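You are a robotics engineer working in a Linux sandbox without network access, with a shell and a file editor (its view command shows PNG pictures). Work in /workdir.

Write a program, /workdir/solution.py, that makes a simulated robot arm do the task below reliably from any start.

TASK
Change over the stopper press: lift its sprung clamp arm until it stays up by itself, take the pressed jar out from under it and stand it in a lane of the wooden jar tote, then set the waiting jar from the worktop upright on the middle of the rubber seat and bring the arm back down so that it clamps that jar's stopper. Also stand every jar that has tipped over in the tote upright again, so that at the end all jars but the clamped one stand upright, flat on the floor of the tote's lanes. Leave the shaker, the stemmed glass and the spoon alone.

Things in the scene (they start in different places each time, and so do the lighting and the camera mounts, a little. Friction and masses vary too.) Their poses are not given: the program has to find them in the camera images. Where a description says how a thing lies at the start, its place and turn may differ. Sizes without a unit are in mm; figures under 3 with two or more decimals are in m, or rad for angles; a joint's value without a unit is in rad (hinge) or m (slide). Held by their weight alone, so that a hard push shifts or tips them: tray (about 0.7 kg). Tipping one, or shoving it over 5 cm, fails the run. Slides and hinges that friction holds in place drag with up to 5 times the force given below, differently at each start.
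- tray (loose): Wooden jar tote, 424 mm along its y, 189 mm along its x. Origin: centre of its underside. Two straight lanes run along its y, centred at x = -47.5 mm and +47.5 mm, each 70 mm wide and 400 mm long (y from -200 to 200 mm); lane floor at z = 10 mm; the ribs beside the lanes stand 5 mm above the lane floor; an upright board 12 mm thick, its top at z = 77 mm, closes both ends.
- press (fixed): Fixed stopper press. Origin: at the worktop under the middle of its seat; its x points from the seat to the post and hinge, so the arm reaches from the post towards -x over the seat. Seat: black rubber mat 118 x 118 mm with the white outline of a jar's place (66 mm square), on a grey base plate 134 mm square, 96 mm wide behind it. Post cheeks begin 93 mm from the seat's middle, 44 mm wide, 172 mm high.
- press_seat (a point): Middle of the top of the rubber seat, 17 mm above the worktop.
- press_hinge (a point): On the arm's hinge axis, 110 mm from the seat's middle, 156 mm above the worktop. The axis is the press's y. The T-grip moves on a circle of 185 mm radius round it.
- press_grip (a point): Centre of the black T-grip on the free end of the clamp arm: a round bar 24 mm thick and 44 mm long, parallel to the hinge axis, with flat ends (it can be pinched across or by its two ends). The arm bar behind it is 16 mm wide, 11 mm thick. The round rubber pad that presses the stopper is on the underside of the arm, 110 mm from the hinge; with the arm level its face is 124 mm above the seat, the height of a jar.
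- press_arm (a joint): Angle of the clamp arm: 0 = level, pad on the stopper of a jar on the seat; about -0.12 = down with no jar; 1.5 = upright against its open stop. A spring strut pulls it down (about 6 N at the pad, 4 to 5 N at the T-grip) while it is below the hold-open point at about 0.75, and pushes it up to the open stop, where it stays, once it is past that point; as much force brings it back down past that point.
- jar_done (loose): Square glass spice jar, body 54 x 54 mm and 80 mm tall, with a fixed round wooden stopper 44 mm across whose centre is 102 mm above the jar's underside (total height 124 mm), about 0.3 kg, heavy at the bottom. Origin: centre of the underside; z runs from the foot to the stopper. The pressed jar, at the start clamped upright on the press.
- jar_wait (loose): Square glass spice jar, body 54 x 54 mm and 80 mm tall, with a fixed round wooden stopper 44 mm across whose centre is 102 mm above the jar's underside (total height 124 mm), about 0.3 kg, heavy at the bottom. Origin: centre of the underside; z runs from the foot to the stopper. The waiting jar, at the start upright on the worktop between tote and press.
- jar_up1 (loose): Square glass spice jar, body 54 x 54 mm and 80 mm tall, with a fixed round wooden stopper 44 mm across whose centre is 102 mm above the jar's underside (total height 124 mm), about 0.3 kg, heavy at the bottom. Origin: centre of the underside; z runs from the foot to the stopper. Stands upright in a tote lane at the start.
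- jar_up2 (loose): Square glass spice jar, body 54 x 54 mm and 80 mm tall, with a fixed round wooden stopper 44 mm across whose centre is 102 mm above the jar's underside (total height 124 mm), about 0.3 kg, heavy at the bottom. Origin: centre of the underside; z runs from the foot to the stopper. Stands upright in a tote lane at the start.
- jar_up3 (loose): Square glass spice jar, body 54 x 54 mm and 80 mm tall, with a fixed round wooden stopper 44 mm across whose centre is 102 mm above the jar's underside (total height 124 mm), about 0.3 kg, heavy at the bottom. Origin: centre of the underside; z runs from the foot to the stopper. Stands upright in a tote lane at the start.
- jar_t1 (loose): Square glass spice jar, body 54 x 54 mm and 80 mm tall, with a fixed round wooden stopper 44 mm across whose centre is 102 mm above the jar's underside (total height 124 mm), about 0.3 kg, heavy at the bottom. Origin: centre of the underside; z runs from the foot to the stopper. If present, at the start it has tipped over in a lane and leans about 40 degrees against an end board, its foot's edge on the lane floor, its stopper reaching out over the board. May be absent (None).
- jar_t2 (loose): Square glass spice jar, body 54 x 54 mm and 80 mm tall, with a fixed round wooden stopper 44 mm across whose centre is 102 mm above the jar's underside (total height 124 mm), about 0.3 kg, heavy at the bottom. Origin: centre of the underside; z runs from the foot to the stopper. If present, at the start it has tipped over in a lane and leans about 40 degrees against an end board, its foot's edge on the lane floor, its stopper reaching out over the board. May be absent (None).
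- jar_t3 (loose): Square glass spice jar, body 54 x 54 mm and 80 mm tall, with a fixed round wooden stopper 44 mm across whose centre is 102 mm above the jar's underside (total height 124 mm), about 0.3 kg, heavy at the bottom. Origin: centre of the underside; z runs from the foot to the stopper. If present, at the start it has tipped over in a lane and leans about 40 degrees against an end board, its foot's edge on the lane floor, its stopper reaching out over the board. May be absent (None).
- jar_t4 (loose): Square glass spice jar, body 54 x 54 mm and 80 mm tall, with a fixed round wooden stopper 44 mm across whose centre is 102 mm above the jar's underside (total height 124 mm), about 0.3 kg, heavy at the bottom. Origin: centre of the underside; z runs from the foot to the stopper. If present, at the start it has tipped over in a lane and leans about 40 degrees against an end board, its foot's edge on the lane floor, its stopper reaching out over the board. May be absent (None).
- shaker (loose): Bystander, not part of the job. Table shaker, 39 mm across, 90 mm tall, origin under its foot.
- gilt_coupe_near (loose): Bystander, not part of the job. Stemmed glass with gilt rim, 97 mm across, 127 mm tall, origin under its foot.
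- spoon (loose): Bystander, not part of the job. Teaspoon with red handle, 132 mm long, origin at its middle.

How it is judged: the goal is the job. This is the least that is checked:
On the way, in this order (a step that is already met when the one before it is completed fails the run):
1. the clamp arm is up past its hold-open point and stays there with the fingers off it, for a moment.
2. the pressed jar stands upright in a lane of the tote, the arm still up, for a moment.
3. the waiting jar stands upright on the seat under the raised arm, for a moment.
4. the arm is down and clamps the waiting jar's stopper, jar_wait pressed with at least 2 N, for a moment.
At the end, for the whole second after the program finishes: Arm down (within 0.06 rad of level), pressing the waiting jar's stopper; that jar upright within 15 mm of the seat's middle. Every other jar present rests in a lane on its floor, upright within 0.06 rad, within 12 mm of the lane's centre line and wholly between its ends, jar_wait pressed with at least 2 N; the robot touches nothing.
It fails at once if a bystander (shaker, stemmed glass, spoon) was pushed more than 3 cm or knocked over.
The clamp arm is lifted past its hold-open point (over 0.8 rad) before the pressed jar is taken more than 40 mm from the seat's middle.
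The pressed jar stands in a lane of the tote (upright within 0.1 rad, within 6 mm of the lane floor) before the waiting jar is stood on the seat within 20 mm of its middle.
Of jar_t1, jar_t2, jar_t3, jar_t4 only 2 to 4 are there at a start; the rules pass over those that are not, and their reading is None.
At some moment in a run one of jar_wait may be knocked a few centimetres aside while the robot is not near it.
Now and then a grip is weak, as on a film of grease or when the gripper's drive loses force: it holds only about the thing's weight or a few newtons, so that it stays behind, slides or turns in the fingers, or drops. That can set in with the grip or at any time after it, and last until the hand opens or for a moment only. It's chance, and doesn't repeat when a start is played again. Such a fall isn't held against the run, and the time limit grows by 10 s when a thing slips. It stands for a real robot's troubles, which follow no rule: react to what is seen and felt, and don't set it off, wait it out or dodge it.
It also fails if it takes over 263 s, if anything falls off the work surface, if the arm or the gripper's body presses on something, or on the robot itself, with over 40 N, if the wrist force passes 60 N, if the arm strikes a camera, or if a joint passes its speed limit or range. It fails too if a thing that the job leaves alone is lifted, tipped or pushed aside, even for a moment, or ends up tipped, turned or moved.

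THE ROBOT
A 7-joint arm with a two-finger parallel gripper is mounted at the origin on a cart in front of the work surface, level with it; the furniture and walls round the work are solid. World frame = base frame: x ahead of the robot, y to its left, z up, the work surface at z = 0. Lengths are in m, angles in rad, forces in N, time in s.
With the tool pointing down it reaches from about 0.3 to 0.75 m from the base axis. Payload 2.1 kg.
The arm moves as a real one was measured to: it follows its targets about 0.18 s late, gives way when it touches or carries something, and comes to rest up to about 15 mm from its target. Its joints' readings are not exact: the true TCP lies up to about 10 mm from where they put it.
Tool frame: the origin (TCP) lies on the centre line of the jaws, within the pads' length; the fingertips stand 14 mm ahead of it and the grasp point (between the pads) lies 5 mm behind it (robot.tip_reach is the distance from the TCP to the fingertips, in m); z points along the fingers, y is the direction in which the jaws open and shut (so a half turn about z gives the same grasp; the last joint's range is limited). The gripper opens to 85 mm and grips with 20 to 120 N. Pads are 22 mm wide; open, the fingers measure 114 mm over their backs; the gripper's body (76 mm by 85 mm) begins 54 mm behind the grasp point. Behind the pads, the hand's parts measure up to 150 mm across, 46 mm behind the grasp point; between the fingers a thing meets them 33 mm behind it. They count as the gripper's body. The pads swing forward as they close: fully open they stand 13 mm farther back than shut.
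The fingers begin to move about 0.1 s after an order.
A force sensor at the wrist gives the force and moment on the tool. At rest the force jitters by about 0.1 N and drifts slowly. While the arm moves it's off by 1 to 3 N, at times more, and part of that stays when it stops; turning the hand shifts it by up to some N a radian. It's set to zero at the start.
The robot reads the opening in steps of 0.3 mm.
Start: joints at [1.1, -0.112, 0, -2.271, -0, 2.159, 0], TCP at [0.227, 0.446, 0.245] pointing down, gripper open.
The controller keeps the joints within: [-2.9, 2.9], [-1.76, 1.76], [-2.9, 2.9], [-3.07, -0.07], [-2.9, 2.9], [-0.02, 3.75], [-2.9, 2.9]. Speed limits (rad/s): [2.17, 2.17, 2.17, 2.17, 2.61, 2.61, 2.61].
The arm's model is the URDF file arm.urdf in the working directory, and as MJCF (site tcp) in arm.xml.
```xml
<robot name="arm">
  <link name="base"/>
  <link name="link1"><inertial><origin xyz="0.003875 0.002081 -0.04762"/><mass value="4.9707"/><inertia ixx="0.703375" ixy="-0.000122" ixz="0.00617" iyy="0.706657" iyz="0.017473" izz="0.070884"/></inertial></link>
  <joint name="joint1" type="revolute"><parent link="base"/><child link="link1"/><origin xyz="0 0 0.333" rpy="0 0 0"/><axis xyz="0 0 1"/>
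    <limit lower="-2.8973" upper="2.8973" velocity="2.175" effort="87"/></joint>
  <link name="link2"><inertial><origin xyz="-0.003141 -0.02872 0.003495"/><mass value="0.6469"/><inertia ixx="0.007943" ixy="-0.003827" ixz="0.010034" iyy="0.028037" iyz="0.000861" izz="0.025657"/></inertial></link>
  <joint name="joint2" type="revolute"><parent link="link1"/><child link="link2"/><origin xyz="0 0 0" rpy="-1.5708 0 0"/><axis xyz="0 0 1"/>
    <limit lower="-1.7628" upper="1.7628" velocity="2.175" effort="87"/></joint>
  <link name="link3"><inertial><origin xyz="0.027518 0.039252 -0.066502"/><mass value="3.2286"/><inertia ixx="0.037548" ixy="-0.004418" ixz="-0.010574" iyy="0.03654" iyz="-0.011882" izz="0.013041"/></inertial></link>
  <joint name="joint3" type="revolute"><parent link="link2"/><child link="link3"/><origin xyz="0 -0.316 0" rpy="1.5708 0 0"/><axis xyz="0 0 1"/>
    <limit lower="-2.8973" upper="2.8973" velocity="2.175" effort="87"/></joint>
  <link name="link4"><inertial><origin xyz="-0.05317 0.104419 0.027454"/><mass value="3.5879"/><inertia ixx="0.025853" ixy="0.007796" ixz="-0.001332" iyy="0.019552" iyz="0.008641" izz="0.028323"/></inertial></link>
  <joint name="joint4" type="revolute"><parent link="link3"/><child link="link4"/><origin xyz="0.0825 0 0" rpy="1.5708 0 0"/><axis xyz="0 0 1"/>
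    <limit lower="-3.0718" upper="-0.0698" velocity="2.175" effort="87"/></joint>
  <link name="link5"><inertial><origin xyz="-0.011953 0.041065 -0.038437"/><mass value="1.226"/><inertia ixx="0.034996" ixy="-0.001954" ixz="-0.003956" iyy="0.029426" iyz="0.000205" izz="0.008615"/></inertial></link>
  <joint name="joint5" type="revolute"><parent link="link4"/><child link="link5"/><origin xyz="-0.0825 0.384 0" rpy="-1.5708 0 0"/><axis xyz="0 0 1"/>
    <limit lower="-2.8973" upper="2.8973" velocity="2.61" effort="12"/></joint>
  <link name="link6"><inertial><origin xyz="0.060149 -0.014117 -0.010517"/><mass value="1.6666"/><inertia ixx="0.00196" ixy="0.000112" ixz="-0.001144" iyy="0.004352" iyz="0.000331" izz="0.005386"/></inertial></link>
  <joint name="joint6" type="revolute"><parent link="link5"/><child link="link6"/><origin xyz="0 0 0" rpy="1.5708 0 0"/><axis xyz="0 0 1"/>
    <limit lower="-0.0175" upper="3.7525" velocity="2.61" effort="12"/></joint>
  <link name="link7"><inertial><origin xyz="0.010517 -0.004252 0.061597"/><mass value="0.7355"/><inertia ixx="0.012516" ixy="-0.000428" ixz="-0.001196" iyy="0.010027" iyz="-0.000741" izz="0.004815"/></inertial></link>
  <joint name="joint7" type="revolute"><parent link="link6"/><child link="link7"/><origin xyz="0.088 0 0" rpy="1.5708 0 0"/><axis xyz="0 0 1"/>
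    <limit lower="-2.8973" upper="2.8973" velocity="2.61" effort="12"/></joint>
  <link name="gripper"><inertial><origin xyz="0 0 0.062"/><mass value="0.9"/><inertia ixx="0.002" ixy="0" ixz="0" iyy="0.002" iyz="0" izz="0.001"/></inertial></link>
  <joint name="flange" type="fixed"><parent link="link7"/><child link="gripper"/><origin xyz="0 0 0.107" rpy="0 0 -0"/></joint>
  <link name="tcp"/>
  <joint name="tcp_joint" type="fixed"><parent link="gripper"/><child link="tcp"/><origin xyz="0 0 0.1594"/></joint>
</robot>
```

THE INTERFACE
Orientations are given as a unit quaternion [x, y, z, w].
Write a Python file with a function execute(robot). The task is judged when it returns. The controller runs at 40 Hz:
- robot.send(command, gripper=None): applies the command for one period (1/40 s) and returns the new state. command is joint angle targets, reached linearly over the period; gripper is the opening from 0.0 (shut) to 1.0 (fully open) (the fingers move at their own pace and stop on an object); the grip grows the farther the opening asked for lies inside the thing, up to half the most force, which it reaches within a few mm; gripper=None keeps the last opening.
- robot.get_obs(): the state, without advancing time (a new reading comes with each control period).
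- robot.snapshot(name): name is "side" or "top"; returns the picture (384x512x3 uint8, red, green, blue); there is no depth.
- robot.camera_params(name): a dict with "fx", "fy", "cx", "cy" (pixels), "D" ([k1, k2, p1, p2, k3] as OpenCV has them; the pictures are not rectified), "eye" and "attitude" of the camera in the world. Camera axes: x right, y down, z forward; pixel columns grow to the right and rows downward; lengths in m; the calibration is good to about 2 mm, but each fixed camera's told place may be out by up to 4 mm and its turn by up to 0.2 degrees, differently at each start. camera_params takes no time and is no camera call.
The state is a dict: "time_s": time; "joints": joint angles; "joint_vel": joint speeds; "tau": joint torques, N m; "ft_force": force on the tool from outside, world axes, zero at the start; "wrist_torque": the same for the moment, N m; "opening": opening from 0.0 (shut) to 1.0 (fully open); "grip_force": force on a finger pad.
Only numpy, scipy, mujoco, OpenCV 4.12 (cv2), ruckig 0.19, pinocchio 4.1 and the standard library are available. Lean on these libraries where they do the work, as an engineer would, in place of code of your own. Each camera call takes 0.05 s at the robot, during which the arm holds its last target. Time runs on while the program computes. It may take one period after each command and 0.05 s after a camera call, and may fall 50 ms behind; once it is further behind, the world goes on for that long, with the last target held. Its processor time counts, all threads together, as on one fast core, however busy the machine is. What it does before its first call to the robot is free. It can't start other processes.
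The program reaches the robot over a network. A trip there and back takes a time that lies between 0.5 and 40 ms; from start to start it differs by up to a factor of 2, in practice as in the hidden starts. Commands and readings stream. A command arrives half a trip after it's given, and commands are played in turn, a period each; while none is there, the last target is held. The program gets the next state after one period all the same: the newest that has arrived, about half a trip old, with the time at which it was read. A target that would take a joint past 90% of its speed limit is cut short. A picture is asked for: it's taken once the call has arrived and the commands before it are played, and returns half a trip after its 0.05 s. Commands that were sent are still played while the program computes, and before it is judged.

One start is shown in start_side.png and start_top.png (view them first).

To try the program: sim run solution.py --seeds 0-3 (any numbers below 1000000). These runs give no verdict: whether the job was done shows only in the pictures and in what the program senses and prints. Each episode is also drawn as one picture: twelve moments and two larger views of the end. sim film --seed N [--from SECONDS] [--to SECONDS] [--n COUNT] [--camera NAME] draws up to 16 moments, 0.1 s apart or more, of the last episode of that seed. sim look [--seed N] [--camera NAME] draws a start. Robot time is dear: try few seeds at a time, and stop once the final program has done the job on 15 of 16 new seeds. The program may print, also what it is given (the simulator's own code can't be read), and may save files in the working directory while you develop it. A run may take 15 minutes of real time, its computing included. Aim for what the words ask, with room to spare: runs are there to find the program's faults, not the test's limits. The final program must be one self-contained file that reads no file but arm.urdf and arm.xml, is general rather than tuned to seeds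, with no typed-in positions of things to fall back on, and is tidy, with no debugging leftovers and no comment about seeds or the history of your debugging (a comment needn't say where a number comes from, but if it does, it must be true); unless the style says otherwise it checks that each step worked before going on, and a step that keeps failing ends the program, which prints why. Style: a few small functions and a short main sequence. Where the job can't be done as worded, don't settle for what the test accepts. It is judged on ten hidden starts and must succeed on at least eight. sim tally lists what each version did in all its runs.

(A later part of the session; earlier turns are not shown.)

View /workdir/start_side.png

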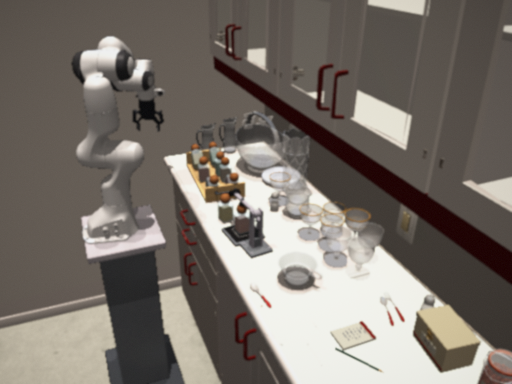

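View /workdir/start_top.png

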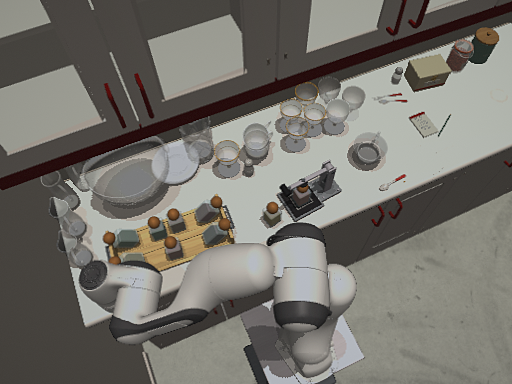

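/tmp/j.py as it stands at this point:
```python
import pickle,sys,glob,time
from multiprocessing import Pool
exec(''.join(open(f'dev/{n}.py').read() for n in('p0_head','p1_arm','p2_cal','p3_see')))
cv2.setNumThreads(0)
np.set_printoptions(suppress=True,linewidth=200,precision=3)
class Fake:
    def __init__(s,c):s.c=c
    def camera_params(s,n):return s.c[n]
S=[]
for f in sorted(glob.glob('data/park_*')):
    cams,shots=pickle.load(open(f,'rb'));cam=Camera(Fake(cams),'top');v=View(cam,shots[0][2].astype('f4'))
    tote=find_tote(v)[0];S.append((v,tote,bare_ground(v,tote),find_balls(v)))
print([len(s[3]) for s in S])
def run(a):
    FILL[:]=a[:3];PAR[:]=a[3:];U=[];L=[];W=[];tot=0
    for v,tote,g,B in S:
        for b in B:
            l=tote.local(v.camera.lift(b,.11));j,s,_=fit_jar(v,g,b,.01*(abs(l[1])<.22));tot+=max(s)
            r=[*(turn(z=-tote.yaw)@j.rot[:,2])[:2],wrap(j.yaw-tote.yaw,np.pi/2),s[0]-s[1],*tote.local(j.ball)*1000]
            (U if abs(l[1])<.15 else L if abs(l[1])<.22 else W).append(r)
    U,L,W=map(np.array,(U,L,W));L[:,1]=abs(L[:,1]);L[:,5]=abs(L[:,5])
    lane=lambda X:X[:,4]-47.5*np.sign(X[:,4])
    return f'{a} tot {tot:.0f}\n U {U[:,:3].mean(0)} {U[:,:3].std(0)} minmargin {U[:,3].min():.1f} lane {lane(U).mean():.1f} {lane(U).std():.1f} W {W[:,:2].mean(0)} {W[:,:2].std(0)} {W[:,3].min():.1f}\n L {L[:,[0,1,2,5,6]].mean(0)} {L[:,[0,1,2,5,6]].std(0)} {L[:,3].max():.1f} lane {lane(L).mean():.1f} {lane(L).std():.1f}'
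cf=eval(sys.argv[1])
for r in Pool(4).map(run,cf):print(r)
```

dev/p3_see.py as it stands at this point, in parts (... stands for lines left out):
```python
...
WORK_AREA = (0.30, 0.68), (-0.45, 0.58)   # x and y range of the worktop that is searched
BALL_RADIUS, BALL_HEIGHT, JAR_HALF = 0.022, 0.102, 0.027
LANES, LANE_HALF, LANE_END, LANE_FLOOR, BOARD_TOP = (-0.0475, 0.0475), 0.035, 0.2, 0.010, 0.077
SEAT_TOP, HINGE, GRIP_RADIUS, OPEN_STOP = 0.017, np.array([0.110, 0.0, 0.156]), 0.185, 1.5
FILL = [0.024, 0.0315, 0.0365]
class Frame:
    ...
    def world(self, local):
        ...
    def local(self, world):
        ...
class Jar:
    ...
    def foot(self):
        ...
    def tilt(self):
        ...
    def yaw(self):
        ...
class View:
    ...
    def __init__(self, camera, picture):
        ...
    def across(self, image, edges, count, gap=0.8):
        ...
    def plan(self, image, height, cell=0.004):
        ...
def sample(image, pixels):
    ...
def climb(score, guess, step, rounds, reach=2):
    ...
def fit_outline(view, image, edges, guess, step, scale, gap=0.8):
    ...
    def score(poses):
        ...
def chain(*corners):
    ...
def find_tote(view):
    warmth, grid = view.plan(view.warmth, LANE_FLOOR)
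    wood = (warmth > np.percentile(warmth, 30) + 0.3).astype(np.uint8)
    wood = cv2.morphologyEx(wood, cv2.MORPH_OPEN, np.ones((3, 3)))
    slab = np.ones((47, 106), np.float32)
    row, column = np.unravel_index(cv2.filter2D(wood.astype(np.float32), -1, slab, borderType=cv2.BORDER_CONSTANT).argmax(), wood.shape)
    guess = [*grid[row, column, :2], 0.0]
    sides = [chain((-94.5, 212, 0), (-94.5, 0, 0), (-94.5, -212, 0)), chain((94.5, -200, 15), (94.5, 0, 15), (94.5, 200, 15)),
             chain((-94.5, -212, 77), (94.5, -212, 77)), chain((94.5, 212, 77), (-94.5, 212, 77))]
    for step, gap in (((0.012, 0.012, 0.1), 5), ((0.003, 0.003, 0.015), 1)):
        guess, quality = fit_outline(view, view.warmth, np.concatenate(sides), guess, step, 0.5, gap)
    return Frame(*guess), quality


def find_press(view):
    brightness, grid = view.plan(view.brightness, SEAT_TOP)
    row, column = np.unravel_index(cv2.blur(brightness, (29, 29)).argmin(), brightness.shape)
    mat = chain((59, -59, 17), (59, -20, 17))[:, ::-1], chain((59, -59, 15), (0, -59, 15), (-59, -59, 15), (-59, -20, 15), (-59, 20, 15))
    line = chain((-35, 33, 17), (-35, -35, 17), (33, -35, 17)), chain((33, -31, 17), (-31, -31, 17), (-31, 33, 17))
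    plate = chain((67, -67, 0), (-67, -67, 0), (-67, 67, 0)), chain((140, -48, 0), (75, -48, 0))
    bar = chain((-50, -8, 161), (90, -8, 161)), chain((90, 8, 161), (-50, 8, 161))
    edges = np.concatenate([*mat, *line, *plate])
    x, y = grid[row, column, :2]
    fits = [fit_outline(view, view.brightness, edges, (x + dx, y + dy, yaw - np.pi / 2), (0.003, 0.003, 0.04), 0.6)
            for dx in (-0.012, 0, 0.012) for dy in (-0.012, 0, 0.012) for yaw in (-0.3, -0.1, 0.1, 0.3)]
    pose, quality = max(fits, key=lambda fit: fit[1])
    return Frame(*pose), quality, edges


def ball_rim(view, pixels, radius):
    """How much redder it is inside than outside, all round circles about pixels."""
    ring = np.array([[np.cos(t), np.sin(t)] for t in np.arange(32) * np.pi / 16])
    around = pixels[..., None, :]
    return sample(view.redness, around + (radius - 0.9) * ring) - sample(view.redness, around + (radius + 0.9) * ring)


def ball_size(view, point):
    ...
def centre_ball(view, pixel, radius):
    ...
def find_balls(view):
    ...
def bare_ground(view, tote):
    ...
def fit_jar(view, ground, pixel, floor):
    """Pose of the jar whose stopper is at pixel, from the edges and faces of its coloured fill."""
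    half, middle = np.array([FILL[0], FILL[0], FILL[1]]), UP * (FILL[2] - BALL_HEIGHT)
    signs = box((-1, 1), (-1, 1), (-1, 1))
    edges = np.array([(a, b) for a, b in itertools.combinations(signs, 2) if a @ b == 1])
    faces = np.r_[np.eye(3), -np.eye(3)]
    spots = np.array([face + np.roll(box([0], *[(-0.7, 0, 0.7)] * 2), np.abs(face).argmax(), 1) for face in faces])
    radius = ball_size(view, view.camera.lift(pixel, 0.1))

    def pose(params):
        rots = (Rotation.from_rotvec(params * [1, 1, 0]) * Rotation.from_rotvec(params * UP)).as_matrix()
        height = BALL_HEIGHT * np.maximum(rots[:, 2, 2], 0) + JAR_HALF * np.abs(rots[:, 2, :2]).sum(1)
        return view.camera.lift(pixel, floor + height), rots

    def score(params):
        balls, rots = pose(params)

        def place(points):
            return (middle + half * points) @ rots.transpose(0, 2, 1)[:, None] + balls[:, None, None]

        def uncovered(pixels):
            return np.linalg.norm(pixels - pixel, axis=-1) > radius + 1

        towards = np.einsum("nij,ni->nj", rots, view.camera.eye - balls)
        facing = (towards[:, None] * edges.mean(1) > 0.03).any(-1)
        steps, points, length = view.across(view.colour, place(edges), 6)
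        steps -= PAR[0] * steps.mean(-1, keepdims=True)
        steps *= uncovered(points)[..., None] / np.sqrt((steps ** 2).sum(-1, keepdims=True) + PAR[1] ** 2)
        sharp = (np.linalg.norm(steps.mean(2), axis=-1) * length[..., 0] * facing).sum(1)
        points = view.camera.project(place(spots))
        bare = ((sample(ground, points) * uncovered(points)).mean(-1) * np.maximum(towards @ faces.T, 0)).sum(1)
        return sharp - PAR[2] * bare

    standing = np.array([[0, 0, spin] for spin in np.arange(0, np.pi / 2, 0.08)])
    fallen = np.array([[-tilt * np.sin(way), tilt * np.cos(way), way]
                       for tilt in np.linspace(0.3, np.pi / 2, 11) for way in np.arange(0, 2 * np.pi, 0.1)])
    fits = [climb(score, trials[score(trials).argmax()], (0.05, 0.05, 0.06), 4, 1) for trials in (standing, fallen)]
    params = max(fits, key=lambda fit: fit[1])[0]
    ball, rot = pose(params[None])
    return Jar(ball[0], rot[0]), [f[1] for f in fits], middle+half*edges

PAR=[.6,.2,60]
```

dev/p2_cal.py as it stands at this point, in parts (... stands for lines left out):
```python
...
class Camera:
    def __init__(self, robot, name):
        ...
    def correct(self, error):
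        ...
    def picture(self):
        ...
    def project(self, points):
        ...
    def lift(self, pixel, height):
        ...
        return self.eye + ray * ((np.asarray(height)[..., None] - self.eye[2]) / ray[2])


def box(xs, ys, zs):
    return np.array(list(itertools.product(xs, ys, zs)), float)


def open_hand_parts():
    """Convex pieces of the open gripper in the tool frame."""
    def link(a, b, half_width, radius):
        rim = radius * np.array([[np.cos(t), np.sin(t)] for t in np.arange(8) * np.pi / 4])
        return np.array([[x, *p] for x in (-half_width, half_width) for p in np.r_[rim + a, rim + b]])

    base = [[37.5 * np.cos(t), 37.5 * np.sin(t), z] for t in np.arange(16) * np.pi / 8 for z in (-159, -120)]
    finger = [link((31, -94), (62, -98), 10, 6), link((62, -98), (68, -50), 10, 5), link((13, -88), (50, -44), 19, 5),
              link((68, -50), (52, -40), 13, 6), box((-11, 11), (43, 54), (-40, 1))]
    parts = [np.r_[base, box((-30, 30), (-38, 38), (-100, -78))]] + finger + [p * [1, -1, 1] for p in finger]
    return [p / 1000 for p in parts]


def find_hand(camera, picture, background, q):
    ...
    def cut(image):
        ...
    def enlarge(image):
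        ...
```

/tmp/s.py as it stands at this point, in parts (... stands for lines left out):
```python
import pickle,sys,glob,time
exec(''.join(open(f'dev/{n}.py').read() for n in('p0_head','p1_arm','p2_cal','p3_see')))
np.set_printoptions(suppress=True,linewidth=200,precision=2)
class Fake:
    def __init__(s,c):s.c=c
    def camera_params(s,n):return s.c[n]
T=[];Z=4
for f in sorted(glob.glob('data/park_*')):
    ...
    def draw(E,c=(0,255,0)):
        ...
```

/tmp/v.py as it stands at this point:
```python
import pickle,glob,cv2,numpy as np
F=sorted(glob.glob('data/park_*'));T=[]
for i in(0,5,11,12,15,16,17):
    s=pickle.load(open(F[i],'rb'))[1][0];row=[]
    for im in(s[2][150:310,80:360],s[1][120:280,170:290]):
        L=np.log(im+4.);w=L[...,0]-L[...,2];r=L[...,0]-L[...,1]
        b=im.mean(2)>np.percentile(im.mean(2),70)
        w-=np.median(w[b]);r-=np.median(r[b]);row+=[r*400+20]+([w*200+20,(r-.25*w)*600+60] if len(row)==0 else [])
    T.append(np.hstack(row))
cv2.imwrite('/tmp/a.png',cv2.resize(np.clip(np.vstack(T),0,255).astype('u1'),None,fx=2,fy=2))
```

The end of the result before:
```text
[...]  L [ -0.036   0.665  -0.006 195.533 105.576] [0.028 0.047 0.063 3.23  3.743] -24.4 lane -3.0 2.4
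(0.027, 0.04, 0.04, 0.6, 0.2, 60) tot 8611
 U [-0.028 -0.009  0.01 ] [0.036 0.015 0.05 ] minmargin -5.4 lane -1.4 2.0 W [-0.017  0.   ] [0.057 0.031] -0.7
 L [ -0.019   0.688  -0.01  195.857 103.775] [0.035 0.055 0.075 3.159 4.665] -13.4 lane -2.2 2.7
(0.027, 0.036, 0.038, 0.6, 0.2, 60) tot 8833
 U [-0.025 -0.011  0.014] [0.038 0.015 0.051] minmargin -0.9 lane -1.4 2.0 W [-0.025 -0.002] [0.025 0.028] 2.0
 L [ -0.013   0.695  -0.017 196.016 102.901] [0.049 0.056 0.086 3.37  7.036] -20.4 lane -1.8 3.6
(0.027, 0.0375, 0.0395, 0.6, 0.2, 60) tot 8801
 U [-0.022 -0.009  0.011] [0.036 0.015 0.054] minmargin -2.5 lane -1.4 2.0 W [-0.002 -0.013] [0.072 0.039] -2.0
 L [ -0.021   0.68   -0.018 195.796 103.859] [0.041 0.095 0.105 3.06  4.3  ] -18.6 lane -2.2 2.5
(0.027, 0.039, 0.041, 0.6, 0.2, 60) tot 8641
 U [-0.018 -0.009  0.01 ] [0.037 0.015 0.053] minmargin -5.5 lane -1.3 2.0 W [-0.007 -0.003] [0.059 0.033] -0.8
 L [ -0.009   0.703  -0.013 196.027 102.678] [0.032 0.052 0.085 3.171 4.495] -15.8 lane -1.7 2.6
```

```bash
cd /workdir; sed -i 's/params = max(fits, key=lambda fit: fit\[1\])\[0\]/params = fits[int(fits[1][1] > fits[0][1] + 8)][0]/; s/^FILL = .*/FILL = [0.0255, 0.037, 0.038]/' dev/p3_see.py;  OMP_NUM_THREADS=1 python /tmp/j.py "[(.0255,.037,.038,a,b,c) for a in(.3,.6,.85) for b in(.1,.2,.35) for c in(60,)]+[(.0255,.037,.038,.6,.2,c) for c in (20,120)]"
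```

```text
[6, 8, 8, 6, 6, 6, 8, 7, 8, 6, 6, 7, 6, 6, 6, 7, 7, 7, 6, 8]
(0.0255, 0.037, 0.038, 0.3, 0.1, 60) tot 10829
 U [-0.002 -0.003  0.025] [0.013 0.017 0.072] minmargin -0.0 lane -1.2 1.9 W [ 0.014 -0.015] [0.028 0.025] -4.6
 L [ -0.003   0.7    -0.019 196.105 102.052] [0.035 0.047 0.056 3.241 4.743] -40.9 lane -1.4 2.8
(0.0255, 0.037, 0.038, 0.3, 0.2, 60) tot 9585
 U [-0.001 -0.003  0.017] [0.012 0.015 0.064] minmargin -0.1 lane -1.2 1.9 W [ 0.011 -0.015] [0.029 0.023] -4.7
 L [ -0.006   0.695  -0.017 196.036 102.477] [0.034 0.046 0.057 3.245 4.715] -30.1 lane -1.6 2.8
(0.0255, 0.037, 0.038, 0.3, 0.35, 60) tot 7910
 U [-0.003 -0.004  0.009] [0.012 0.014 0.052] minmargin -0.8 lane -1.2 2.0 W [ 0.003 -0.013] [0.024 0.019] -3.7
 L [ -0.002   0.698  -0.011 196.049 102.34 ] [0.038 0.05  0.064 3.263 5.118] -20.0 lane -1.5 2.8
(0.0255, 0.037, 0.038, 0.6, 0.1, 60) tot 10537
 U [-0.003 -0.005  0.028] [0.014 0.013 0.069] minmargin -2.0 lane -1.2 2.0 W [ 0.012 -0.016] [0.027 0.018] -5.5
 L [ -0.003   0.698  -0.017 196.082 102.216] [0.035 0.046 0.055 3.26  4.769] -35.9 lane -1.5 2.8
(0.0255, 0.037, 0.038, 0.6, 0.2, 60) tot 8908
 U [-0.003 -0.003  0.008] [0.011 0.012 0.052] minmargin -1.1 lane -1.2 2.0 W [ 0.003 -0.011] [0.03  0.025] -3.6
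 L [ -0.005   0.694  -0.012 196.02  102.692] [0.035 0.045 0.056 3.23  4.789] -24.2 lane -1.7 2.9
(0.0255, 0.037, 0.038, 0.6, 0.35, 60) tot 6892
 U [-0.004 -0.002  0.005] [0.011 0.013 0.045] minmargin -2.9 lane -1.2 2.0 W [ 0.006 -0.015] [0.029 0.022] -3.4
 L [ -0.004   0.693  -0.011 196.013 102.694] [0.036 0.049 0.061 3.276 5.04 ] -14.5 lane -1.7 2.8
(0.0255, 0.037, 0.038, 0.85, 0.1, 60) tot 9686
 U [-0.003 -0.004  0.011] [0.012 0.012 0.057] minmargin -1.6 lane -1.2 2.0 W [ 0.008 -0.01 ] [0.055 0.038] -8.6
 L [ -0.009   0.689  -0.011 195.888 103.242] [0.013 0.036 0.045 3.098 2.484] -39.6 lane -2.0 2.1
(0.0255, 0.037, 0.038, 0.85, 0.2, 60) tot 7585
 U [-0.005 -0.004  0.005] [0.01  0.012 0.049] minmargin -2.5 lane -1.2 1.9 W [-0.008 -0.002] [0.044 0.034] -4.1
 L [ -0.004   0.691  -0.013 195.988 102.939] [0.039 0.043 0.063 3.236 4.539] -20.7 lane -1.8 2.8
(0.0255, 0.037, 0.038, 0.85, 0.35, 60) tot 5472
 U [-0.007 -0.004  0.006] [0.01  0.011 0.048] minmargin -6.6 lane -1.2 1.9 W [-0.023 -0.001] [0.093 0.05 ] -9.2
 L [ -0.005   0.691  -0.012 195.984 102.921] [0.039 0.043 0.062 3.239 4.558] -11.6 lane -1.8 2.8
(0.0255, 0.037, 0.038, 0.6, 0.2, 20) tot 9284
 U [-0.    -0.002  0.001] [0.011 0.013 0.054] minmargin 0.6 lane -1.2 2.0 W [-0.005 -0.004] [0.024 0.019] -3.9
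 L [ -0.008   0.689  -0.01  195.873 103.306] [0.012 0.033 0.042 3.097 2.258] -26.5 lane -2.0 2.0
(0.0255, 0.037, 0.038, 0.6, 0.2, 120) tot 8502
 U [-0.01  -0.005  0.017] [0.041 0.012 0.059] minmargin -19.8 lane -1.2 2.0 W [-0.049  0.009] [0.135 0.054] -18.7
 L [ -0.018   0.681  -0.    195.846 103.36 ] [0.058 0.077 0.063 3.11  2.94 ] -45.4 lane -2.0 2.2
```

```bash
cd /workdir; python - <<'E'
s=open('dev/p2_cal.py').read()
s=s[:s.index("def open_hand_parts")]+'''def disc(radius, count=16):
    angles = np.arange(count) * 2 * np.pi / count
    return radius * np.c_[np.cos(angles), np.sin(angles)]


def open_hand_parts():
    """Convex pieces of the open gripper and of the flange behind it, in the tool frame."""
    def link(a, b, half_width, radius):
        return np.array([[x, *p] for x in (-half_width, half_width) for p in np.r_[disc(radius) + a, disc(radius) + b]])

    def drum(radius, *heights):
        return np.array([[*p, z] for p in disc(radius) for z in heights])

    finger = [link((31, -94), (62, -97), 8, 3), link((62, -97), (68, -51), 11, 5), link((13, -88), (51, -45), 18, 3),
              link((68, -51), (51, -42), 11, 3), box((-11, 11), (45, 51), (-40, -1))]
    parts = [np.r_[drum(35, -159, -120), box((-26, 26), (-34, 34), (-100, -74))]] + finger + [p * [1, -1, 1] for p in finger]
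    return [p / 1000 for p in parts], drum(50, -150, -300) / 1000


def find_hand(camera, picture, background, q):
    """Pixel offset of the black gripper from where the joint angles q put it; None if it does not show."""
    zoom, half, reach, black = 6, 40, 6, 28
    pos, rot, _ = forward(q)
    middle = camera.project(pos - 0.07 * rot[:, 2]).round()

    def paint(image, part, value):
        outline = (camera.project(pos + part @ rot.T) - middle) * zoom + (len(image) - 1) / 2
        cv2.fillConvexPoly(image, cv2.convexHull((outline * 16).astype(np.int32)), value, shift=4)

    def cut(image):
        patch = cv2.getRectSubPix(image.mean(2), (2 * (half + reach) + 1,) * 2, tuple(middle))
        return cv2.resize(patch, None, fx=zoom, fy=zoom)

    parts, flange = open_hand_parts()
    shape = np.zeros(((2 * half + 1) * zoom,) * 2, np.float32)
    for part in parts:
        paint(shape, part, 1)
    shape = cv2.GaussianBlur(shape, (0, 0), 0.8 * zoom)
    seen, behind = cut(picture), cut(background)
    cover = np.clip((behind - seen) / np.maximum(behind - black, 1), 0, 1) ** 1.2
    weight = np.clip((behind - black - 15) / 40, 0, 1)
    paint(weight, flange, 0)
    match = 2 * cv2.matchTemplate(weight * cover, shape, cv2.TM_CCORR) - cv2.matchTemplate(weight, shape ** 2, cv2.TM_CCORR)
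    _, best, _, place = cv2.minMaxLoc(match)
    shift = np.array(place) / zoom - reach
    return shift if best > 0.1 * (shape ** 2).sum() and np.abs(shift).max() < reach else None


# TCP position in free air, roll of the hand about world x, and the camera that sees it there.
CALIBRATION_POSES = [((0.36, 0.40, 0.25), 0.0, "side"), ((0.42, 0.22, 0.25), -0.8, "side"), ((0.48, 0.28, 0.20), 0.0, "side"),
                     ((0.42, 0.22, 0.24), 0.85, "top"), ((0.42, 0.08, 0.24), 0.85, "top"), ((0.42, -0.04, 0.24), 0.85, "top"),
                     ((0.38, -0.05, 0.28), 0.0, "side"), ((0.42, -0.30, 0.36), 0.0, "side"), ((0.38, -0.28, 0.25), 0.0, "side")]


def adjust(cameras, sightings):
    """Correct the cameras so that they agree with the sightings; returns joint offsets and pixel misfits."""
    spread = np.r_[[0.006] * 7, ([0.0025] * 3 + [0.002] * 3) * len(cameras)]

    def misfit(scaled):
        errors = scaled * spread
        for camera, error in zip(cameras, errors[7:].reshape(-1, 6)):
            camera.correct(error)
        return np.concatenate([camera.project(hand_middle(q + errors[:7])) - pixel for camera, q, pixel in sightings])

    def residuals(scaled):
        pixels = misfit(scaled)
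        return np.r_[pixels / 0.2 / (1 + (pixels / 0.5) ** 2) ** 0.25, scaled]

    scaled = least_squares(residuals, np.zeros(len(spread))).x
    return scaled[:7] * spread[:7], misfit(scaled)


def hand_middle(q):
    pos, rot, _ = forward(q)
    return pos - 0.07 * rot[:, 2]


def calibrate(arm, cameras):
    """From the park pose: show the hand to the cameras, and find the errors of joint readings and camera mounts."""
    backgrounds = {name: camera.picture() for name, camera in cameras.items()}
    sightings = []
    for pos, roll, name in CALIBRATION_POSES:
        arm.swing(inverse(np.array(pos), turn(x=roll) @ hand_down(), arm.path[-1]))
        arm.touching = True
        arm.wait(0.35)
        arm.touching = False
        camera, picture = cameras[name], cameras[name].picture()
        q = np.array(arm.robot.get_obs()["joints"])
        shift = find_hand(camera, picture, backgrounds[name], q)
        if shift is not None:
            sightings.append((camera, q, camera.project(hand_middle(q)) + shift))
    if len(sightings) < 5 or len({camera for camera, _, _ in sightings}) < 2:
        raise Failure("the cameras do not see the hand well enough to calibrate")
    offset, misfit = adjust(list(cameras.values()), sightings)
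    print(f"calibrated on {len(sightings)} views, misfit {misfit.std():.2f} px")
    arm.path = deque([q + offset for q in arm.path], maxlen=arm.path.maxlen)
    arm.offset = offset


'''
open('dev/p2_cal.py','w').write(s)

s=open('dev/p3_see.py').read()
s=s.replace("FILL = [0.0255, 0.037, 0.038]\n","")
s=s.replace("half, middle = np.array([FILL[0], FILL[0], FILL[1]]), UP * (FILL[2] - BALL_HEIGHT)","half, middle = np.array([0.0255, 0.0255, 0.037]), UP * (0.038 - BALL_HEIGHT)")
s=s.replace("PAR[0]","0.6").replace("PAR[1]","0.2").replace("PAR[2]","25").replace("\nPAR=[.6,.2,60]\n","\n")
s=s.replace("    return Jar(ball[0], rot[0]), [f[1] for f in fits], middle+half*edges","    return Jar(ball[0], rot[0])")
s=s.replace("chain((-94.5, 212, 0), (-94.5, 0, 0), (-94.5, -212, 0))","chain((-94.5, 212, 3), (-94.5, 0, 3), (-94.5, -212, 3))")
s=s.replace("    return Frame(*guess), quality\n",'    if quality < 0.25:\n        raise Failure("the tote is not to be seen")\n    return Frame(*guess)\n')
s=s.replace("    return Frame(*pose), quality, edges\n",'    if quality < 0.35:\n        raise Failure("the press is not to be seen")\n    return Frame(*pose)\n')
s=s.replace("    bar = chain((-50, -8, 161), (90, -8, 161)), chain((90, 8, 161), (-50, 8, 161))\n","")
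s=s.replace("    ring = np.array([[np.cos(t), np.sin(t)] for t in np.arange(32) * np.pi / 16])\n    around = pixels[..., None, :]\n    return sample(view.redness, around + (radius - 0.9) * ring) - sample(view.redness, around + (radius + 0.9) * ring)",
"    around = pixels[..., None, :]\n    return sample(view.redness, around + disc(radius - 0.9, 32)) - sample(view.redness, around + disc(radius + 0.9, 32))")
s+='''
def grip_point(angle):
    """Centre of the T-grip in the press's frame."""
    return HINGE + GRIP_RADIUS * np.array([-np.cos(angle), 0.0, np.sin(angle)])


def raised_angle(view, start, press):
    """Angle at which the black T-grip shows where it did not at the start; 0 if the clamp arm is down."""
    angles = np.arange(0.3, OPEN_STOP + 0.11, 0.02)
    spots = box((-0.005, 0.005), (-0.016, -0.008, 0.008, 0.016), [0])
    pixels = view.camera.project(press.world([grip_point(angle) + spots for angle in angles]))
    now, before = sample(view.brightness, pixels), sample(start.brightness, pixels)
    black = np.percentile(sample(start.brightness, view.camera.project(press.world(grip_point(0) + spots))), 75)
    shows = (np.clip(2 - (now - black) / 0.3, 0, 1) * np.clip((before - now) / 0.3, 0, 1)).mean(1)
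    if shows.max() < 0.5:
        return 0.0
    return min(angles[shows > 0.8 * shows.max()].mean(), OPEN_STOP)


def clamped_ball(view, press):
    """Place of the stopper that peeps out from under the pad; None if there is none."""
    expected = press.world(UP * (SEAT_TOP + BALL_HEIGHT))
    radius, pixel = ball_size(view, expected), view.camera.project(expected)
    near = view.camera.project(expected - [0.01, 0, 0]) - pixel
    lower = disc(1, 32) @ near / np.linalg.norm(near) > 0.2
    pixel, rim = climb(lambda p: np.tanh(ball_rim(view, p, radius)[:, lower] / 0.15).mean(-1), pixel, (1, 1), 3, 5)
    shade = sample(view.redness, pixel + disc(radius - 1.5, 32)[lower]) - np.median(view.redness)
    return view.camera.lift(pixel, expected[2]) if rim > 0.5 and np.median(shade) > 0.2 else None


class Scene:
    """What the top camera shows while the arm is parked."""

    def __init__(self, cameras):
        self.cameras = cameras
        self.start = View(cameras["top"], cameras["top"].picture())
        self.press = find_press(self.start)
        self.waiting = self.count = None

    def look(self):
        view, self.side = (View(self.cameras[name], self.cameras[name].picture()) for name in ("top", "side"))
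        self.tote = find_tote(view)
        self.angle = raised_angle(view, self.start, self.press)
        ground = bare_ground(view, self.tote)
        self.jars = [fit_jar(view, ground, pixel, self.floor(view.camera.lift(pixel, 0.08))) for pixel in find_balls(view)]
        if self.angle == 0:
            self.jars = [jar for jar in self.jars if self.off_seat(jar.ball) > 0.025]
            ball = clamped_ball(view, self.press)
            if ball is None:
                self.angle = -0.12
            else:
                self.jars.append(Jar(ball, turn(z=self.press.yaw)))
        if self.count is None:
            loose = [jar for jar in self.jars if not self.in_tote(jar.foot) and self.off_seat(jar.ball) > 0.04]
            if len(loose) != 1:
                raise Failure(f"{len(loose)} jars seem to be waiting on the worktop")
            self.count, self.waiting = len(self.jars), loose[0]
        self.waiting = min(self.jars, key=lambda jar: np.linalg.norm((jar.foot - self.waiting.foot)[:2]))

    def off_seat(self, point):
        return np.linalg.norm(self.press.local(point)[:2])

    def in_tote(self, point):
        return np.all(np.abs(self.tote.local(point)[:2]) < (0.1, LANE_END + 0.012))

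    def floor(self, point):
        on_seat = np.abs(self.press.local(point)[:2]).max() < 0.067
        return SEAT_TOP if on_seat else LANE_FLOOR if self.in_tote(point) else 0.0

    def stands_in_lane(self, jar):
        x, y, _ = self.tote.local(jar.foot)
        across = np.abs(self.tote.local(jar.foot + jar.rot[:, 2])[0] - x)   # tilt that a rib would give
        return jar.tilt < 0.1 and across < 0.05 and abs(abs(x) - LANES[1]) < 0.0095 and abs(y) < LANE_END - JAR_HALF + 0.004

    def stands_on_seat(self, jar):
        return jar.tilt < 0.2 and self.off_seat(jar.ball) < 0.008


'''
open('dev/p3_see.py','w').write(s)
E
cat > dev/t4.py <<'E'
import pickle
np.set_printoptions(suppress=True,linewidth=200,precision=1)
def execute(robot):
    arm=Arm(robot);cameras={n:Camera(robot,n) for n in('side','top')};shots=[]
    arm.swing(PARK);arm.wait(.2);calibrate(arm,cameras);print(arm.offset*1000,arm.obs['time_s'])
    arm.swing(PARK);arm.wait(.2)
    sc=Scene(cameras);sc.look();print(arm.obs['time_s'],sc.angle)
    def show():
        for j in sc.jars: print((sc.tote.local(j.ball)*1000).round(),(sc.tote.local(j.foot)*1000).round(),round(j.tilt,2),sc.stands_in_lane(j))
    show()
    for j,w in zip([j for j in sc.jars if j.tilt>.4],(.03,.043,.0415,.02)):
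        R=hand_down(sc.tote.yaw);arm.set_width(.068)
        arm.swing(inverse(j.ball+UP*.07,R,PARK));arm.move(j.ball,speed=.1);arm.settle();f0=arm.wait(.1);print('err',(arm.pose[0]-j.ball)*1000,arm.obs['time_s'])
        arm.touching=True;arm.set_width(w)
        for k in range(6): print('  ',round(arm.width*1000,1),round(arm.obs['grip_force'],1),arm.wait(.15)-f0)
        arm.touching=False;arm.load=UP*3
        spot=np.r_[j.foot[:2],.112+.015];arm.move(spot,speed=.05)
        for k in range(3):
            print('  held',round(arm.width*1000,1),round(arm.obs['grip_force'],1),arm.wait(.15)-f0,(arm.pose[0]-spot)*1000);shots.append(robot.snapshot('side'))
        arm.touching=True
        for k in range(10):
            arm.move(arm.goal[0]-UP*.002);print('  down',(arm.pose[0]-spot)*1000,arm.wait(.1)-f0)
        arm.load=UP*0;arm.set_width(.068,.5);arm.touching=False;arm.move(spot+UP*.06);arm.swing(PARK);arm.wait(.2);sc.look();show()
    pickle.dump(shots,open('data/t4.pkl','wb'))
E
cat dev/p[0-3]_*.py dev/t4.py > dev/run.py; sim run dev/run.py --seeds 3
```

```text
seed 3: ran (69.08 s, 0.69 s of it while the program computed)
  peaks (forces smoothed over 0.04 s; joint_speed as a share of its limit): {'wrist_N': 4.73, 'joint_speed': 0.68}
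  printed:
    calibrated on 9 views, misfit 0.15 px
    [  0.9   3.5   1.6 -10.4   9.6  -0.3  -0. ] 16.65
    19.7417 0.0
    [-51. 197. 104.] [-51. 128.  29.] 0.74 False
    [ -49. -282.  103.] [ -48. -281.    1.] 0.01 False
    [-49.   2. 112.] [-49.   2.  10.] 0.0 True
    [ 45. 196. 106.] [ 46. 129.  28.] 0.71 False
    [ 44. -33. 112.] [ 44. -33.  10.] 0.01 True
    [  51. -195.  104.] [  51. -126.   29.] 0.74 False
    [ 49.  42. 112.] [49. 42. 10.] 0.0 True
    [ -66. -419.  119.] [ -66. -419.   17.] 0.0 False
    err [-0.1 -0.7  0.6] 23.225
       68.0 0.0 [ 0.2 -0.  -0. ]
       67.5 0.0 [ 0.4  0.1 -0.1]
       46.2 0.2 [0.2 0.  0.1]
       41.1 60.4 [ 0.2 -0.   0.2]
       41.1 60.4 [0.2 0.  0.3]
       41.1 60.4 [0.2 0.  0.3]
      held 40.6 60.9 [-0.2  0.1 -3.7] [ 0.3  1.2 -0.9]
      held 40.6 60.9 [-0.2  0.  -3.8] [ 0.2  0.8 -0.4]
      held 40.6 60.9 [-0.2  0.1 -3.6] [ 0.   0.5 -0.1]
      down [-1.5 -0.8 -1.5] [-0.5 -0.2 -3.7]
      down [-2.9 -1.7 -3.4] [-0.5 -0.6 -3.7]
      down [-3.1 -1.9 -5.2] [-0.2 -0.5 -3.5]
      down [-3.1 -1.9 -7.1] [-0.3 -0.2 -3. ]
      down [-2.8 -1.7 -7.2] [-0.5 -0.1 -2.1]
      down [-2.5 -1.5 -7.3] [-0.7 -0.  -0.7]
      down [-2.2 -1.3 -7.5] [-0.9 -0.1  0.2]
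      down [-1.8 -1.  -7.6] [-1.1  0.1  1.5]
      down [-1.5 -0.8 -7.8] [-1.3  0.3  2.6]
      down [-1.2 -0.6 -8. ] [-1.5  0.4  3.6]
    [ -60. -281.  103.] [ -59. -280.    1.] 0.01 False
    [-54.  64. 112.] [-54.  64.  10.] 0.01 True
    [-52.   2. 112.] [-52.   2.  10.] 0.01 True
    [ 48. 194. 106.] [ 47. 127.  28.] 0.71 False
    [ 40. -35. 112.] [ 41. -36.  10.] 0.01 True
    [  42. -197.  104.] [  44. -129.   29.] 0.74 False
    [ 47.  40. 112.] [46. 40. 10.] 0.01 True
    [ -80. -418.  119.] [ -80. -418.   17.] 0.0 False
    err [-0.8  0.3  0.6] 38.5833
       68.0 0.0 [ 0.   0.1 -0. ]
       67.5 0.0 [0.1 0.3 0. ]
       46.2 0.2 [-0.6  0.8  0.3]
       43.1 6.2 [-0.4  0.9  0.4]
       43.1 6.2 [-0.4  0.9  0.4]
       43.1 6.2 [-0.4  0.9  0.4]
      held 43.1 6.1 [ 0.1  0.5 -3.9] [ 0.8  1.2 -0.3]
      held 43.1 6.1 [-0.1  0.6 -3.9] [1.2 1.  0.3]
      held 43.1 6.1 [-0.2  0.6 -3.8] [1.1 0.9 0.3]
      down [-0.6 -0.2 -1.5] [-0.2  0.7 -3.8]
      down [-2.3 -1.2 -3.4] [-0.1  0.8 -3.9]
      down [-2.8 -1.6 -5.2] [-0.3  0.5 -3.6]
      down [-2.7 -1.5 -7. ] [-0.4  0.7 -3.8]
      down [-2.7 -1.5 -9.1] [-0.1  0.8 -3.8]
      down [ -2.5  -1.4 -10.2] [-0.2  0.7 -3.2]
      down [ -2.3  -1.3 -10.2] [-0.4  0.7 -2.2]
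      down [ -2.1  -1.2 -10.3] [-0.6  0.5 -1.1]
      down [ -1.9  -1.1 -10.4] [-0.7  0.3  0. ]
      down [ -1.8  -1.  -10.4] [-0.9  0.3  1.2]
    [-112. -282.  102.] [-112. -282.    0.] 0.01 False
    [-55.  65. 112.] [-55.  66.  10.] 0.01 True
    [-53.   4. 112.] [-53.   4.  10.] 0.0 True
    [ 40. 127. 113.] [ 42. 127.  11.] 0.02 True
    [ 38. -34. 112.] [ 39. -35.  10.] 0.01 True
    [  40. -196.  104.] [  42. -128.   29.] 0.74 False
    [ 46.  41. 112.] [45. 40. 10.] 0.01 True
    [ -83. -417.  119.] [ -83. -417.   17.] 0.0 False
    err [0.  0.7 0.3] 54.925
       68.0 0.0 [ 0.1 -0.1 -0.1]
       67.5 0.0 [ 0.1  0.  -0.2]
       46.2 0.2 [ 0.1 -0.3 -0. ]
       42.1 28.0 [ 0.1 -0.2  0. ]
       42.1 28.0 [ 0.  -0.2 -0. ]
       42.1 28.0 [ 0.  -0.2  0. ]
      held 42.1 28.0 [ 0.4 -0.9 -3.4] [ 0.1 -1.2 -0.3]
      held 42.1 28.0 [ 0.4 -0.9 -3.4] [ 0.1 -0.8 -0.1]
      held 42.1 28.0 [ 0.3 -0.9 -3.3] [ 0.1 -0.7 -0.1]
      down [ 0.1 -0.6 -0.1] [ 0.2 -0.9 -3.4]
      down [-0.8 -0.8 -2.5] [ 0.1 -0.9 -3.3]
      down [-1.1 -0.8 -4. ] [ 0.1 -0.9 -3.1]
      down [-1.  -0.8 -5.9] [ 0.2 -0.7 -3.4]
      down [-1.9 -0.8 -8. ] [ 0.  -0.6 -3. ]
      down [ -2.1  -0.8 -10. ] [ 0.4 -0.4 -3.1]
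      down [ -2.1  -0.8 -12. ] [ 0.3 -0.6 -3.2]
      down [ -2.1  -0.8 -14. ] [-0.  -0.7 -3.3]
      down [ -2.1  -0.8 -16. ] [ 0.  -0.5 -3.1]
      down [ -2.   -0.8 -17.8] [-0.1 -0.7 -2.8]
    [-108. -284.  102.] [-108. -284.    0.] 0.01 False
    [-54.  63. 112.] [-54.  64.  10.] 0.01 True
    [-51.   2. 112.] [-52.   2.  10.] 0.01 True
    [ 41. 126. 113.] [ 41. 124.  11.] 0.02 True
    [ 40. -15. 113.] [ 43. -19.  12.] 0.04 True
    [ 47.  40. 112.] [47. 40. 10.] 0.01 True
    [  26. -179.   60.] [ 42. -80.  38.] 1.35 False
    [ -78. -419.  119.] [ -78. -419.   17.] 0.0 False
seed 3 drawn, picture: /workdir/pics/film_25_3.png
1 run
```

```bash
cd /workdir; python -c "
import pickle,cv2,numpy as np
S=pickle.load(open('data/t4.pkl','rb'))
cv2.imwrite('/tmp/a.png',np.hstack([cv2.resize(s[110:215,175:255,::-1],None,fx=7,fy=7,interpolation=cv2.INTER_CUBIC) for s in S[::3]]))"; sim film --seed 3 --from 24 --to 36 --n 9 --camera top
```

View /tmp/a.png

```text
picture: /workdir/pics/part_0_3.png
```

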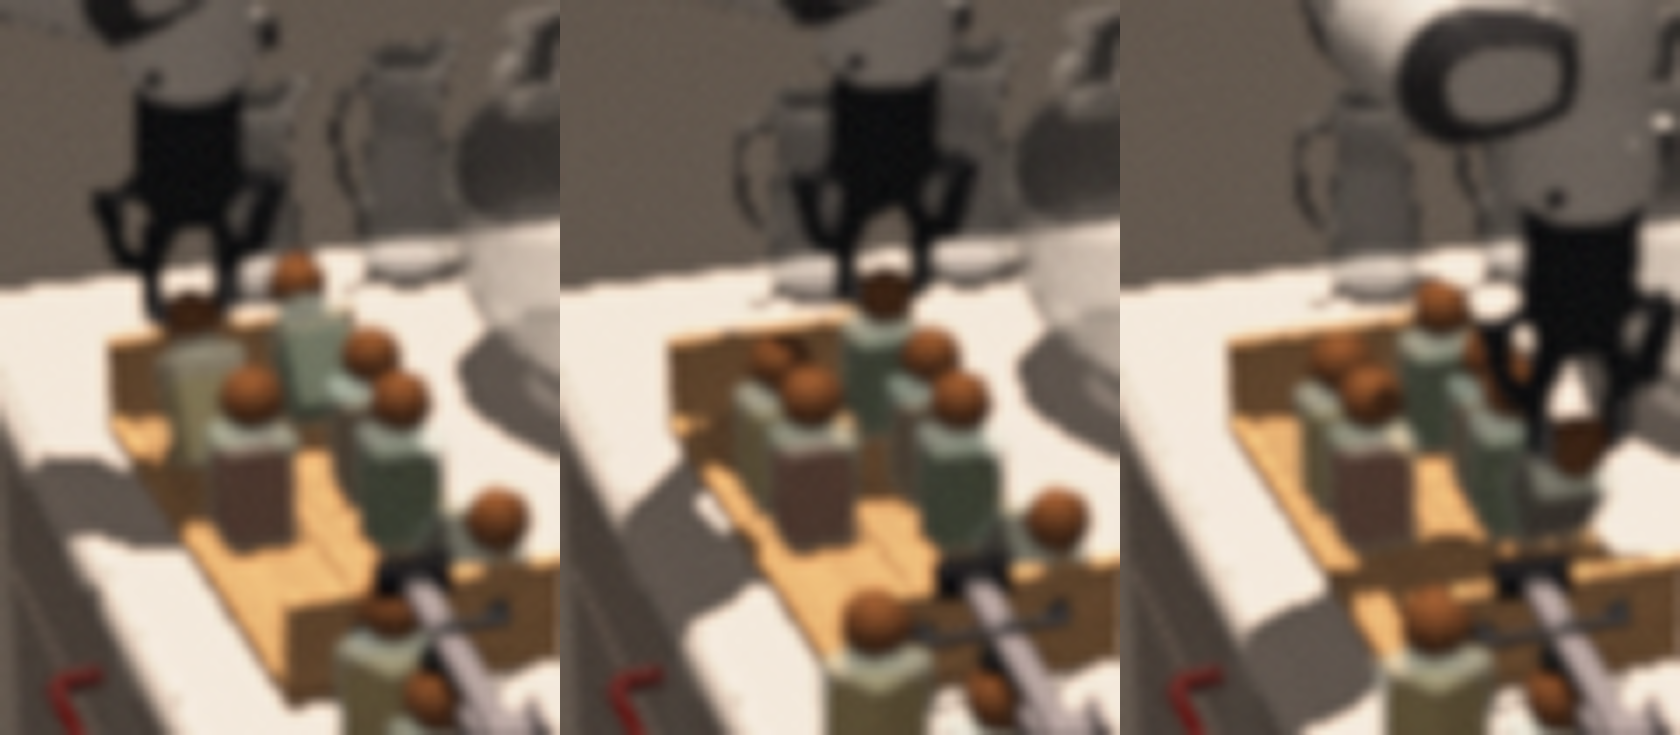

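```bash
cd /workdir; python - <<'E'
s=open('dev/p3_see.py').read()
s=s.replace("(((0.012, 0.012, 0.1), 5), ((0.003, 0.003, 0.015), 1))","(((0.012, 0.012, 0.1), 5), ((0.006, 0.006, 0.03), 2.5), ((0.003, 0.003, 0.015), 1.2), ((0.0015, 0.0015, 0.008), 0.7))")
open('dev/p3_see.py','w').write(s)
E
cat > /tmp/k.py <<'E'
import pickle,sys,glob,time
src=''.join(open(f'dev/{n}.py').read() for n in('p0_head','p1_arm','p2_cal','p3_see'))
exec(src.replace("guess = [*grid[row, column, :2], 0.0]","guess = np.array([*grid[row, column, :2], 0.0])+np.random.randn(3)*[.006,.006,.05]").replace("x, y = grid[row, column, :2]","x, y = grid[row, column, :2]+np.random.randn(2)*.004").replace("return Frame(*guess)","print(round(quality,2),end=' ');return Frame(*guess)"))
np.set_printoptions(suppress=True,linewidth=200,precision=1)
class Fake:
    def __init__(s,c):s.c=c
    def camera_params(s,n):return s.c[n]
A=[]
for f in sorted(glob.glob('data/park_*')):
    cams,shots=pickle.load(open(f,'rb'));cam=Camera(Fake(cams),'top');v=View(cam,shots[0][2].astype('f4'))
    T=[find_tote(v) for i in range(5)];P=[find_press(v) for i in range(3)]
    b=clamped_ball(v,P[0]);L=np.array([T[0].local(cam.lift(p,.112)) for p in find_balls(v)])*1000;L=L[abs(L[:,1])<220];o=L[:,0]-47.5*np.sign(L[:,0]);A+=list(o[abs(L[:,1])<100])
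    print(np.ptp([[t.x,t.y,t.yaw] for t in T],axis=0)*1000,np.ptp([[t.x,t.y,t.yaw] for t in P],axis=0)*1000,None if b is None else P[0].local(b)[:2]*1000,o)
print(np.mean(A),np.std(A))
E
python /tmp/k.py
cat > dev/t5.py <<'E'
import pickle
np.set_printoptions(suppress=True,linewidth=200,precision=1)
def execute(robot):
    arm=Arm(robot);cameras={n:Camera(robot,n) for n in('side','top')};shots=[]
    arm.swing(PARK);arm.wait(.2);calibrate(arm,cameras);print(arm.offset*1000,arm.obs['time_s'])
    arm.swing(PARK);arm.wait(.2)
    sc=Scene(cameras);sc.look();P=sc.press
    def probe(p,d,F):
        arm.move(p-d*.012);arm.settle();f=arm.wait(.2);arm.touching=True
        arm.move(p+d*.02,speed=.008,stop=lambda:(f-arm.obs['ft_force'])@d>F);arm.wait(.3);e=(arm.pose[0]-p)@d*1000;arm.move(p-d*.015);arm.touching=False;return round(e,1)
    arm.set_width(0);R=hand_down(P.yaw+np.pi/2)
    j=min([j for j in sc.jars if sc.stands_in_lane(j)],key=lambda j:j.ball[0])
    arm.swing(inverse(j.ball+UP*.07,R,PARK));print('ball top: went deeper by',probe(j.ball+UP*.036,-UP,2.5));arm.move(j.ball+UP*.11)
    g=P.world(grip_point(0));ex,ey=turn(z=P.yaw).T[:2]
    arm.move(g+UP*.06);print('grip top',probe(g+UP*.026,-UP,2.5));arm.move(g+UP*.05);arm.move(g+UP*.05-ex*.035);print('grip front',probe(g-ex*.023+UP*.003,ex,2.5));arm.move(g+UP*.05-ex*.035)
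    arm.set_width(.068);arm.move(g+UP*.05);arm.move(g,speed=.1);arm.settle();f=arm.wait(.2);arm.touching=True;arm.set_width(.03,1.2);print('pinch',round((arm.pose[0]-g)@ey*1000,1),arm.wait(.2)-f,arm.width,P.local(sc.jars[-1].ball)*1000)
    arm.set_width(.068,.6);arm.move(g+UP*.05)
E
cat dev/p[0-3]_*.py dev/t5.py > dev/run.py; sim run dev/run.py --seeds 3,6,9
```

```text
0.51 0.51 0.51 0.51 0.51 [0.1 0.2 1.7] [0.  0.1 0. ] [3.4 0.9] [ 2.8  2.7 -1.8 -1.2 -4.1]
0.52 0.52 0.53 0.52 0.52 [0.2 0.6 1.2] [0.2 0.1 5. ] [3.3 6.4] [ 0.2 -3.7 -0.1  1.8 -6.9 -6.6 -5.6]
0.48 0.48 0.48 0.48 0.48 [0.2 0.1 0.5] [0.1 0.1 0. ] [4.9 6. ] [-0.9 -2.   1.1 -4.9 -2.7 -7.4 -5. ]
0.54 0.54 0.54 0.54 0.54 [0.2 0.3 1.3] [0.1 0.2 0. ] [ 0.6 -2.7] [ 1.5 -6.2 -2.9  1.8 -7.2]
0.58 0.58 0.58 0.58 0.58 [0.1 0.3 0.9] [0.2 0.2 0. ] [6.1 3.5] [-2.3  0.4 -0.5 -4.7 -6.2]
0.6 0.6 0.6 0.6 0.6 [0.2 0.3 1.3] [0.2 0.1 5. ] [0.1 3.6] [-6.1 -1.  -3.7 -2.8  1.6]
0.59 0.59 0.59 0.59 0.59 [0.2 0.2 1.4] [0.2 0.1 5. ] [5.7 4.9] [-1.7 -0.6 -6.6 -4.5  0.2 -2.9 -8. ]
0.57 0.57 0.57 0.57 0.57 [0.2 0.2 0.9] [0.2 0.2 0. ] [-2.1  0.2] [-7.7 -0.4 -5.8  0.8 -1.7 -0.3]
0.48 0.48 0.48 0.48 0.48 [0.2 0.2 1.2] [0.1 0.3 5. ] [1.2 1.7] [-10.1  -2.7  -3.3  -7.6  -0.3  -1.2  -6. ]
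0.6 0.61 0.61 0.6 0.6 [0.1 0.1 1.7] [0.2 0.2 5. ] [-2.9  0.7] [-2.1 -1.   2.3 -7.1 -3.3]
0.66 0.66 0.66 0.66 0.66 [0.3 0.3 0.6] [0.3 0.2 0. ] [-3.7  2.6] [ 1.4 -2.8 -1.7  3.3 -0.8]
0.52 0.52 0.52 0.52 0.52 [0.1 0.3 1. ] [0.1 0.3 0. ] [1.4 3. ] [-5.6 -2.8 -4.8 -6.5 -2.3  0.3]
0.62 0.62 0.62 0.62 0.62 [0.2 0.1 0.9] [0.2 0.2 0. ] [3.8 2.1] [-8.3  1.6 -1.2  4.  -0.6]
0.56 0.56 0.56 0.56 0.56 [0.2 0.2 0.4] [0.3 0.1 0. ] [4.4 3.9] [-4.3 -2.4 -8.2 -2.4  1.8]
0.68 0.68 0.68 0.68 0.68 [0.2 0.4 2.4] [0.2 0.1 0. ] [-3.6  3.4] [-3.5  0.1 -4.6  1.3  1.7]
0.52 0.52 0.52 0.52 0.52 [0.2 0.3 1.3] [0.1 0.2 0. ] [2.6 1.3] [-0.4 -5.7 -2.9 -2.7  1.8 -8. ]
0.52 0.52 0.52 0.52 0.52 [0.2 0.2 2.2] [0.2 0.3 0. ] [2.8 1.6] [-8.3  1.6 -4.9 -4.  -0.8  0.4]
0.54 0.54 0.54 0.54 0.54 [0.1 0.3 0.9] [0.1 0.2 0. ] [ 3.6 -1.1] [ 0.5 -1.8  2.4 -4.1 -2.2 -7.9]
0.7 0.7 0.7 0.7 0.7 [0.2 0.3 1.5] [0.2 0.3 0. ] [-0.8  0.4] [-4.1 -1.1 -6.8 -2.7  2.7]
0.59 0.59 0.59 0.59 0.59 [0.2 0.3 0.5] [0.1 0.1 5. ] [2.8 0.4] [-5.9  2.8 -3.3 -8.4 -2.1 -2.6 -6.1]
-0.12069079653931117 1.8822365566851775
seed 3: ran (46.31 s, 0.27 s of it while the program computed)
  peaks (forces smoothed over 0.04 s; joint_speed as a share of its limit): {'wrist_N': 5.74, 'joint_speed': 0.68}
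  printed:
    calibrated on 9 views, misfit 0.15 px
    [  0.9   3.5   1.6 -10.4   9.6  -0.3  -0. ] 16.65
    ball top: went deeper by 2.0
    grip top 2.6
    grip front -1.2
    pinch 1.4 [0.2 1.3 3. ] 0.04262740046838407 [  2.5  -0.9 119. ]
seed 6: ran (47.51 s, 0.28 s of it while the program computed)
  peaks (forces smoothed over 0.04 s; joint_speed as a share of its limit): {'wrist_N': 7.25, 'joint_speed': 0.68}
  printed:
    calibrated on 9 views, misfit 0.12 px
    [ 0.7 -0.8  1.6 -8.   8.7 -0.   0. ] 16.5333
    ball top: went deeper by -0.3
    grip top -0.6
    grip front 0.0
    pinch 1.5 [-2.4  4.6  5. ] 0.04288419203747073 [  3.4   0.9 119. ]
seed 9: ran (46.63 s, 0.32 s of it while the program computed)
  peaks (forces smoothed over 0.04 s; joint_speed as a share of its limit): {'wrist_N': 7.19, 'joint_speed': 0.68}
  printed:
    calibrated on 9 views, misfit 0.15 px
    [ 1.5  1.3  2.  -7.1  6.4  1.9  0. ] 16.5667
    ball top: went deeper by -0.1
    grip top -0.2
    grip front 1.1
    pinch 3.3 [0.6 2.3 1.9] 0.04288419203747073 [ -3.7   1.3 119. ]
seed 3 drawn, picture: /workdir/pics/film_28_3.png
seed 6 drawn, picture: /workdir/pics/film_28_6.png
seed 9 drawn, picture: /workdir/pics/film_28_9.png
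3 run
```

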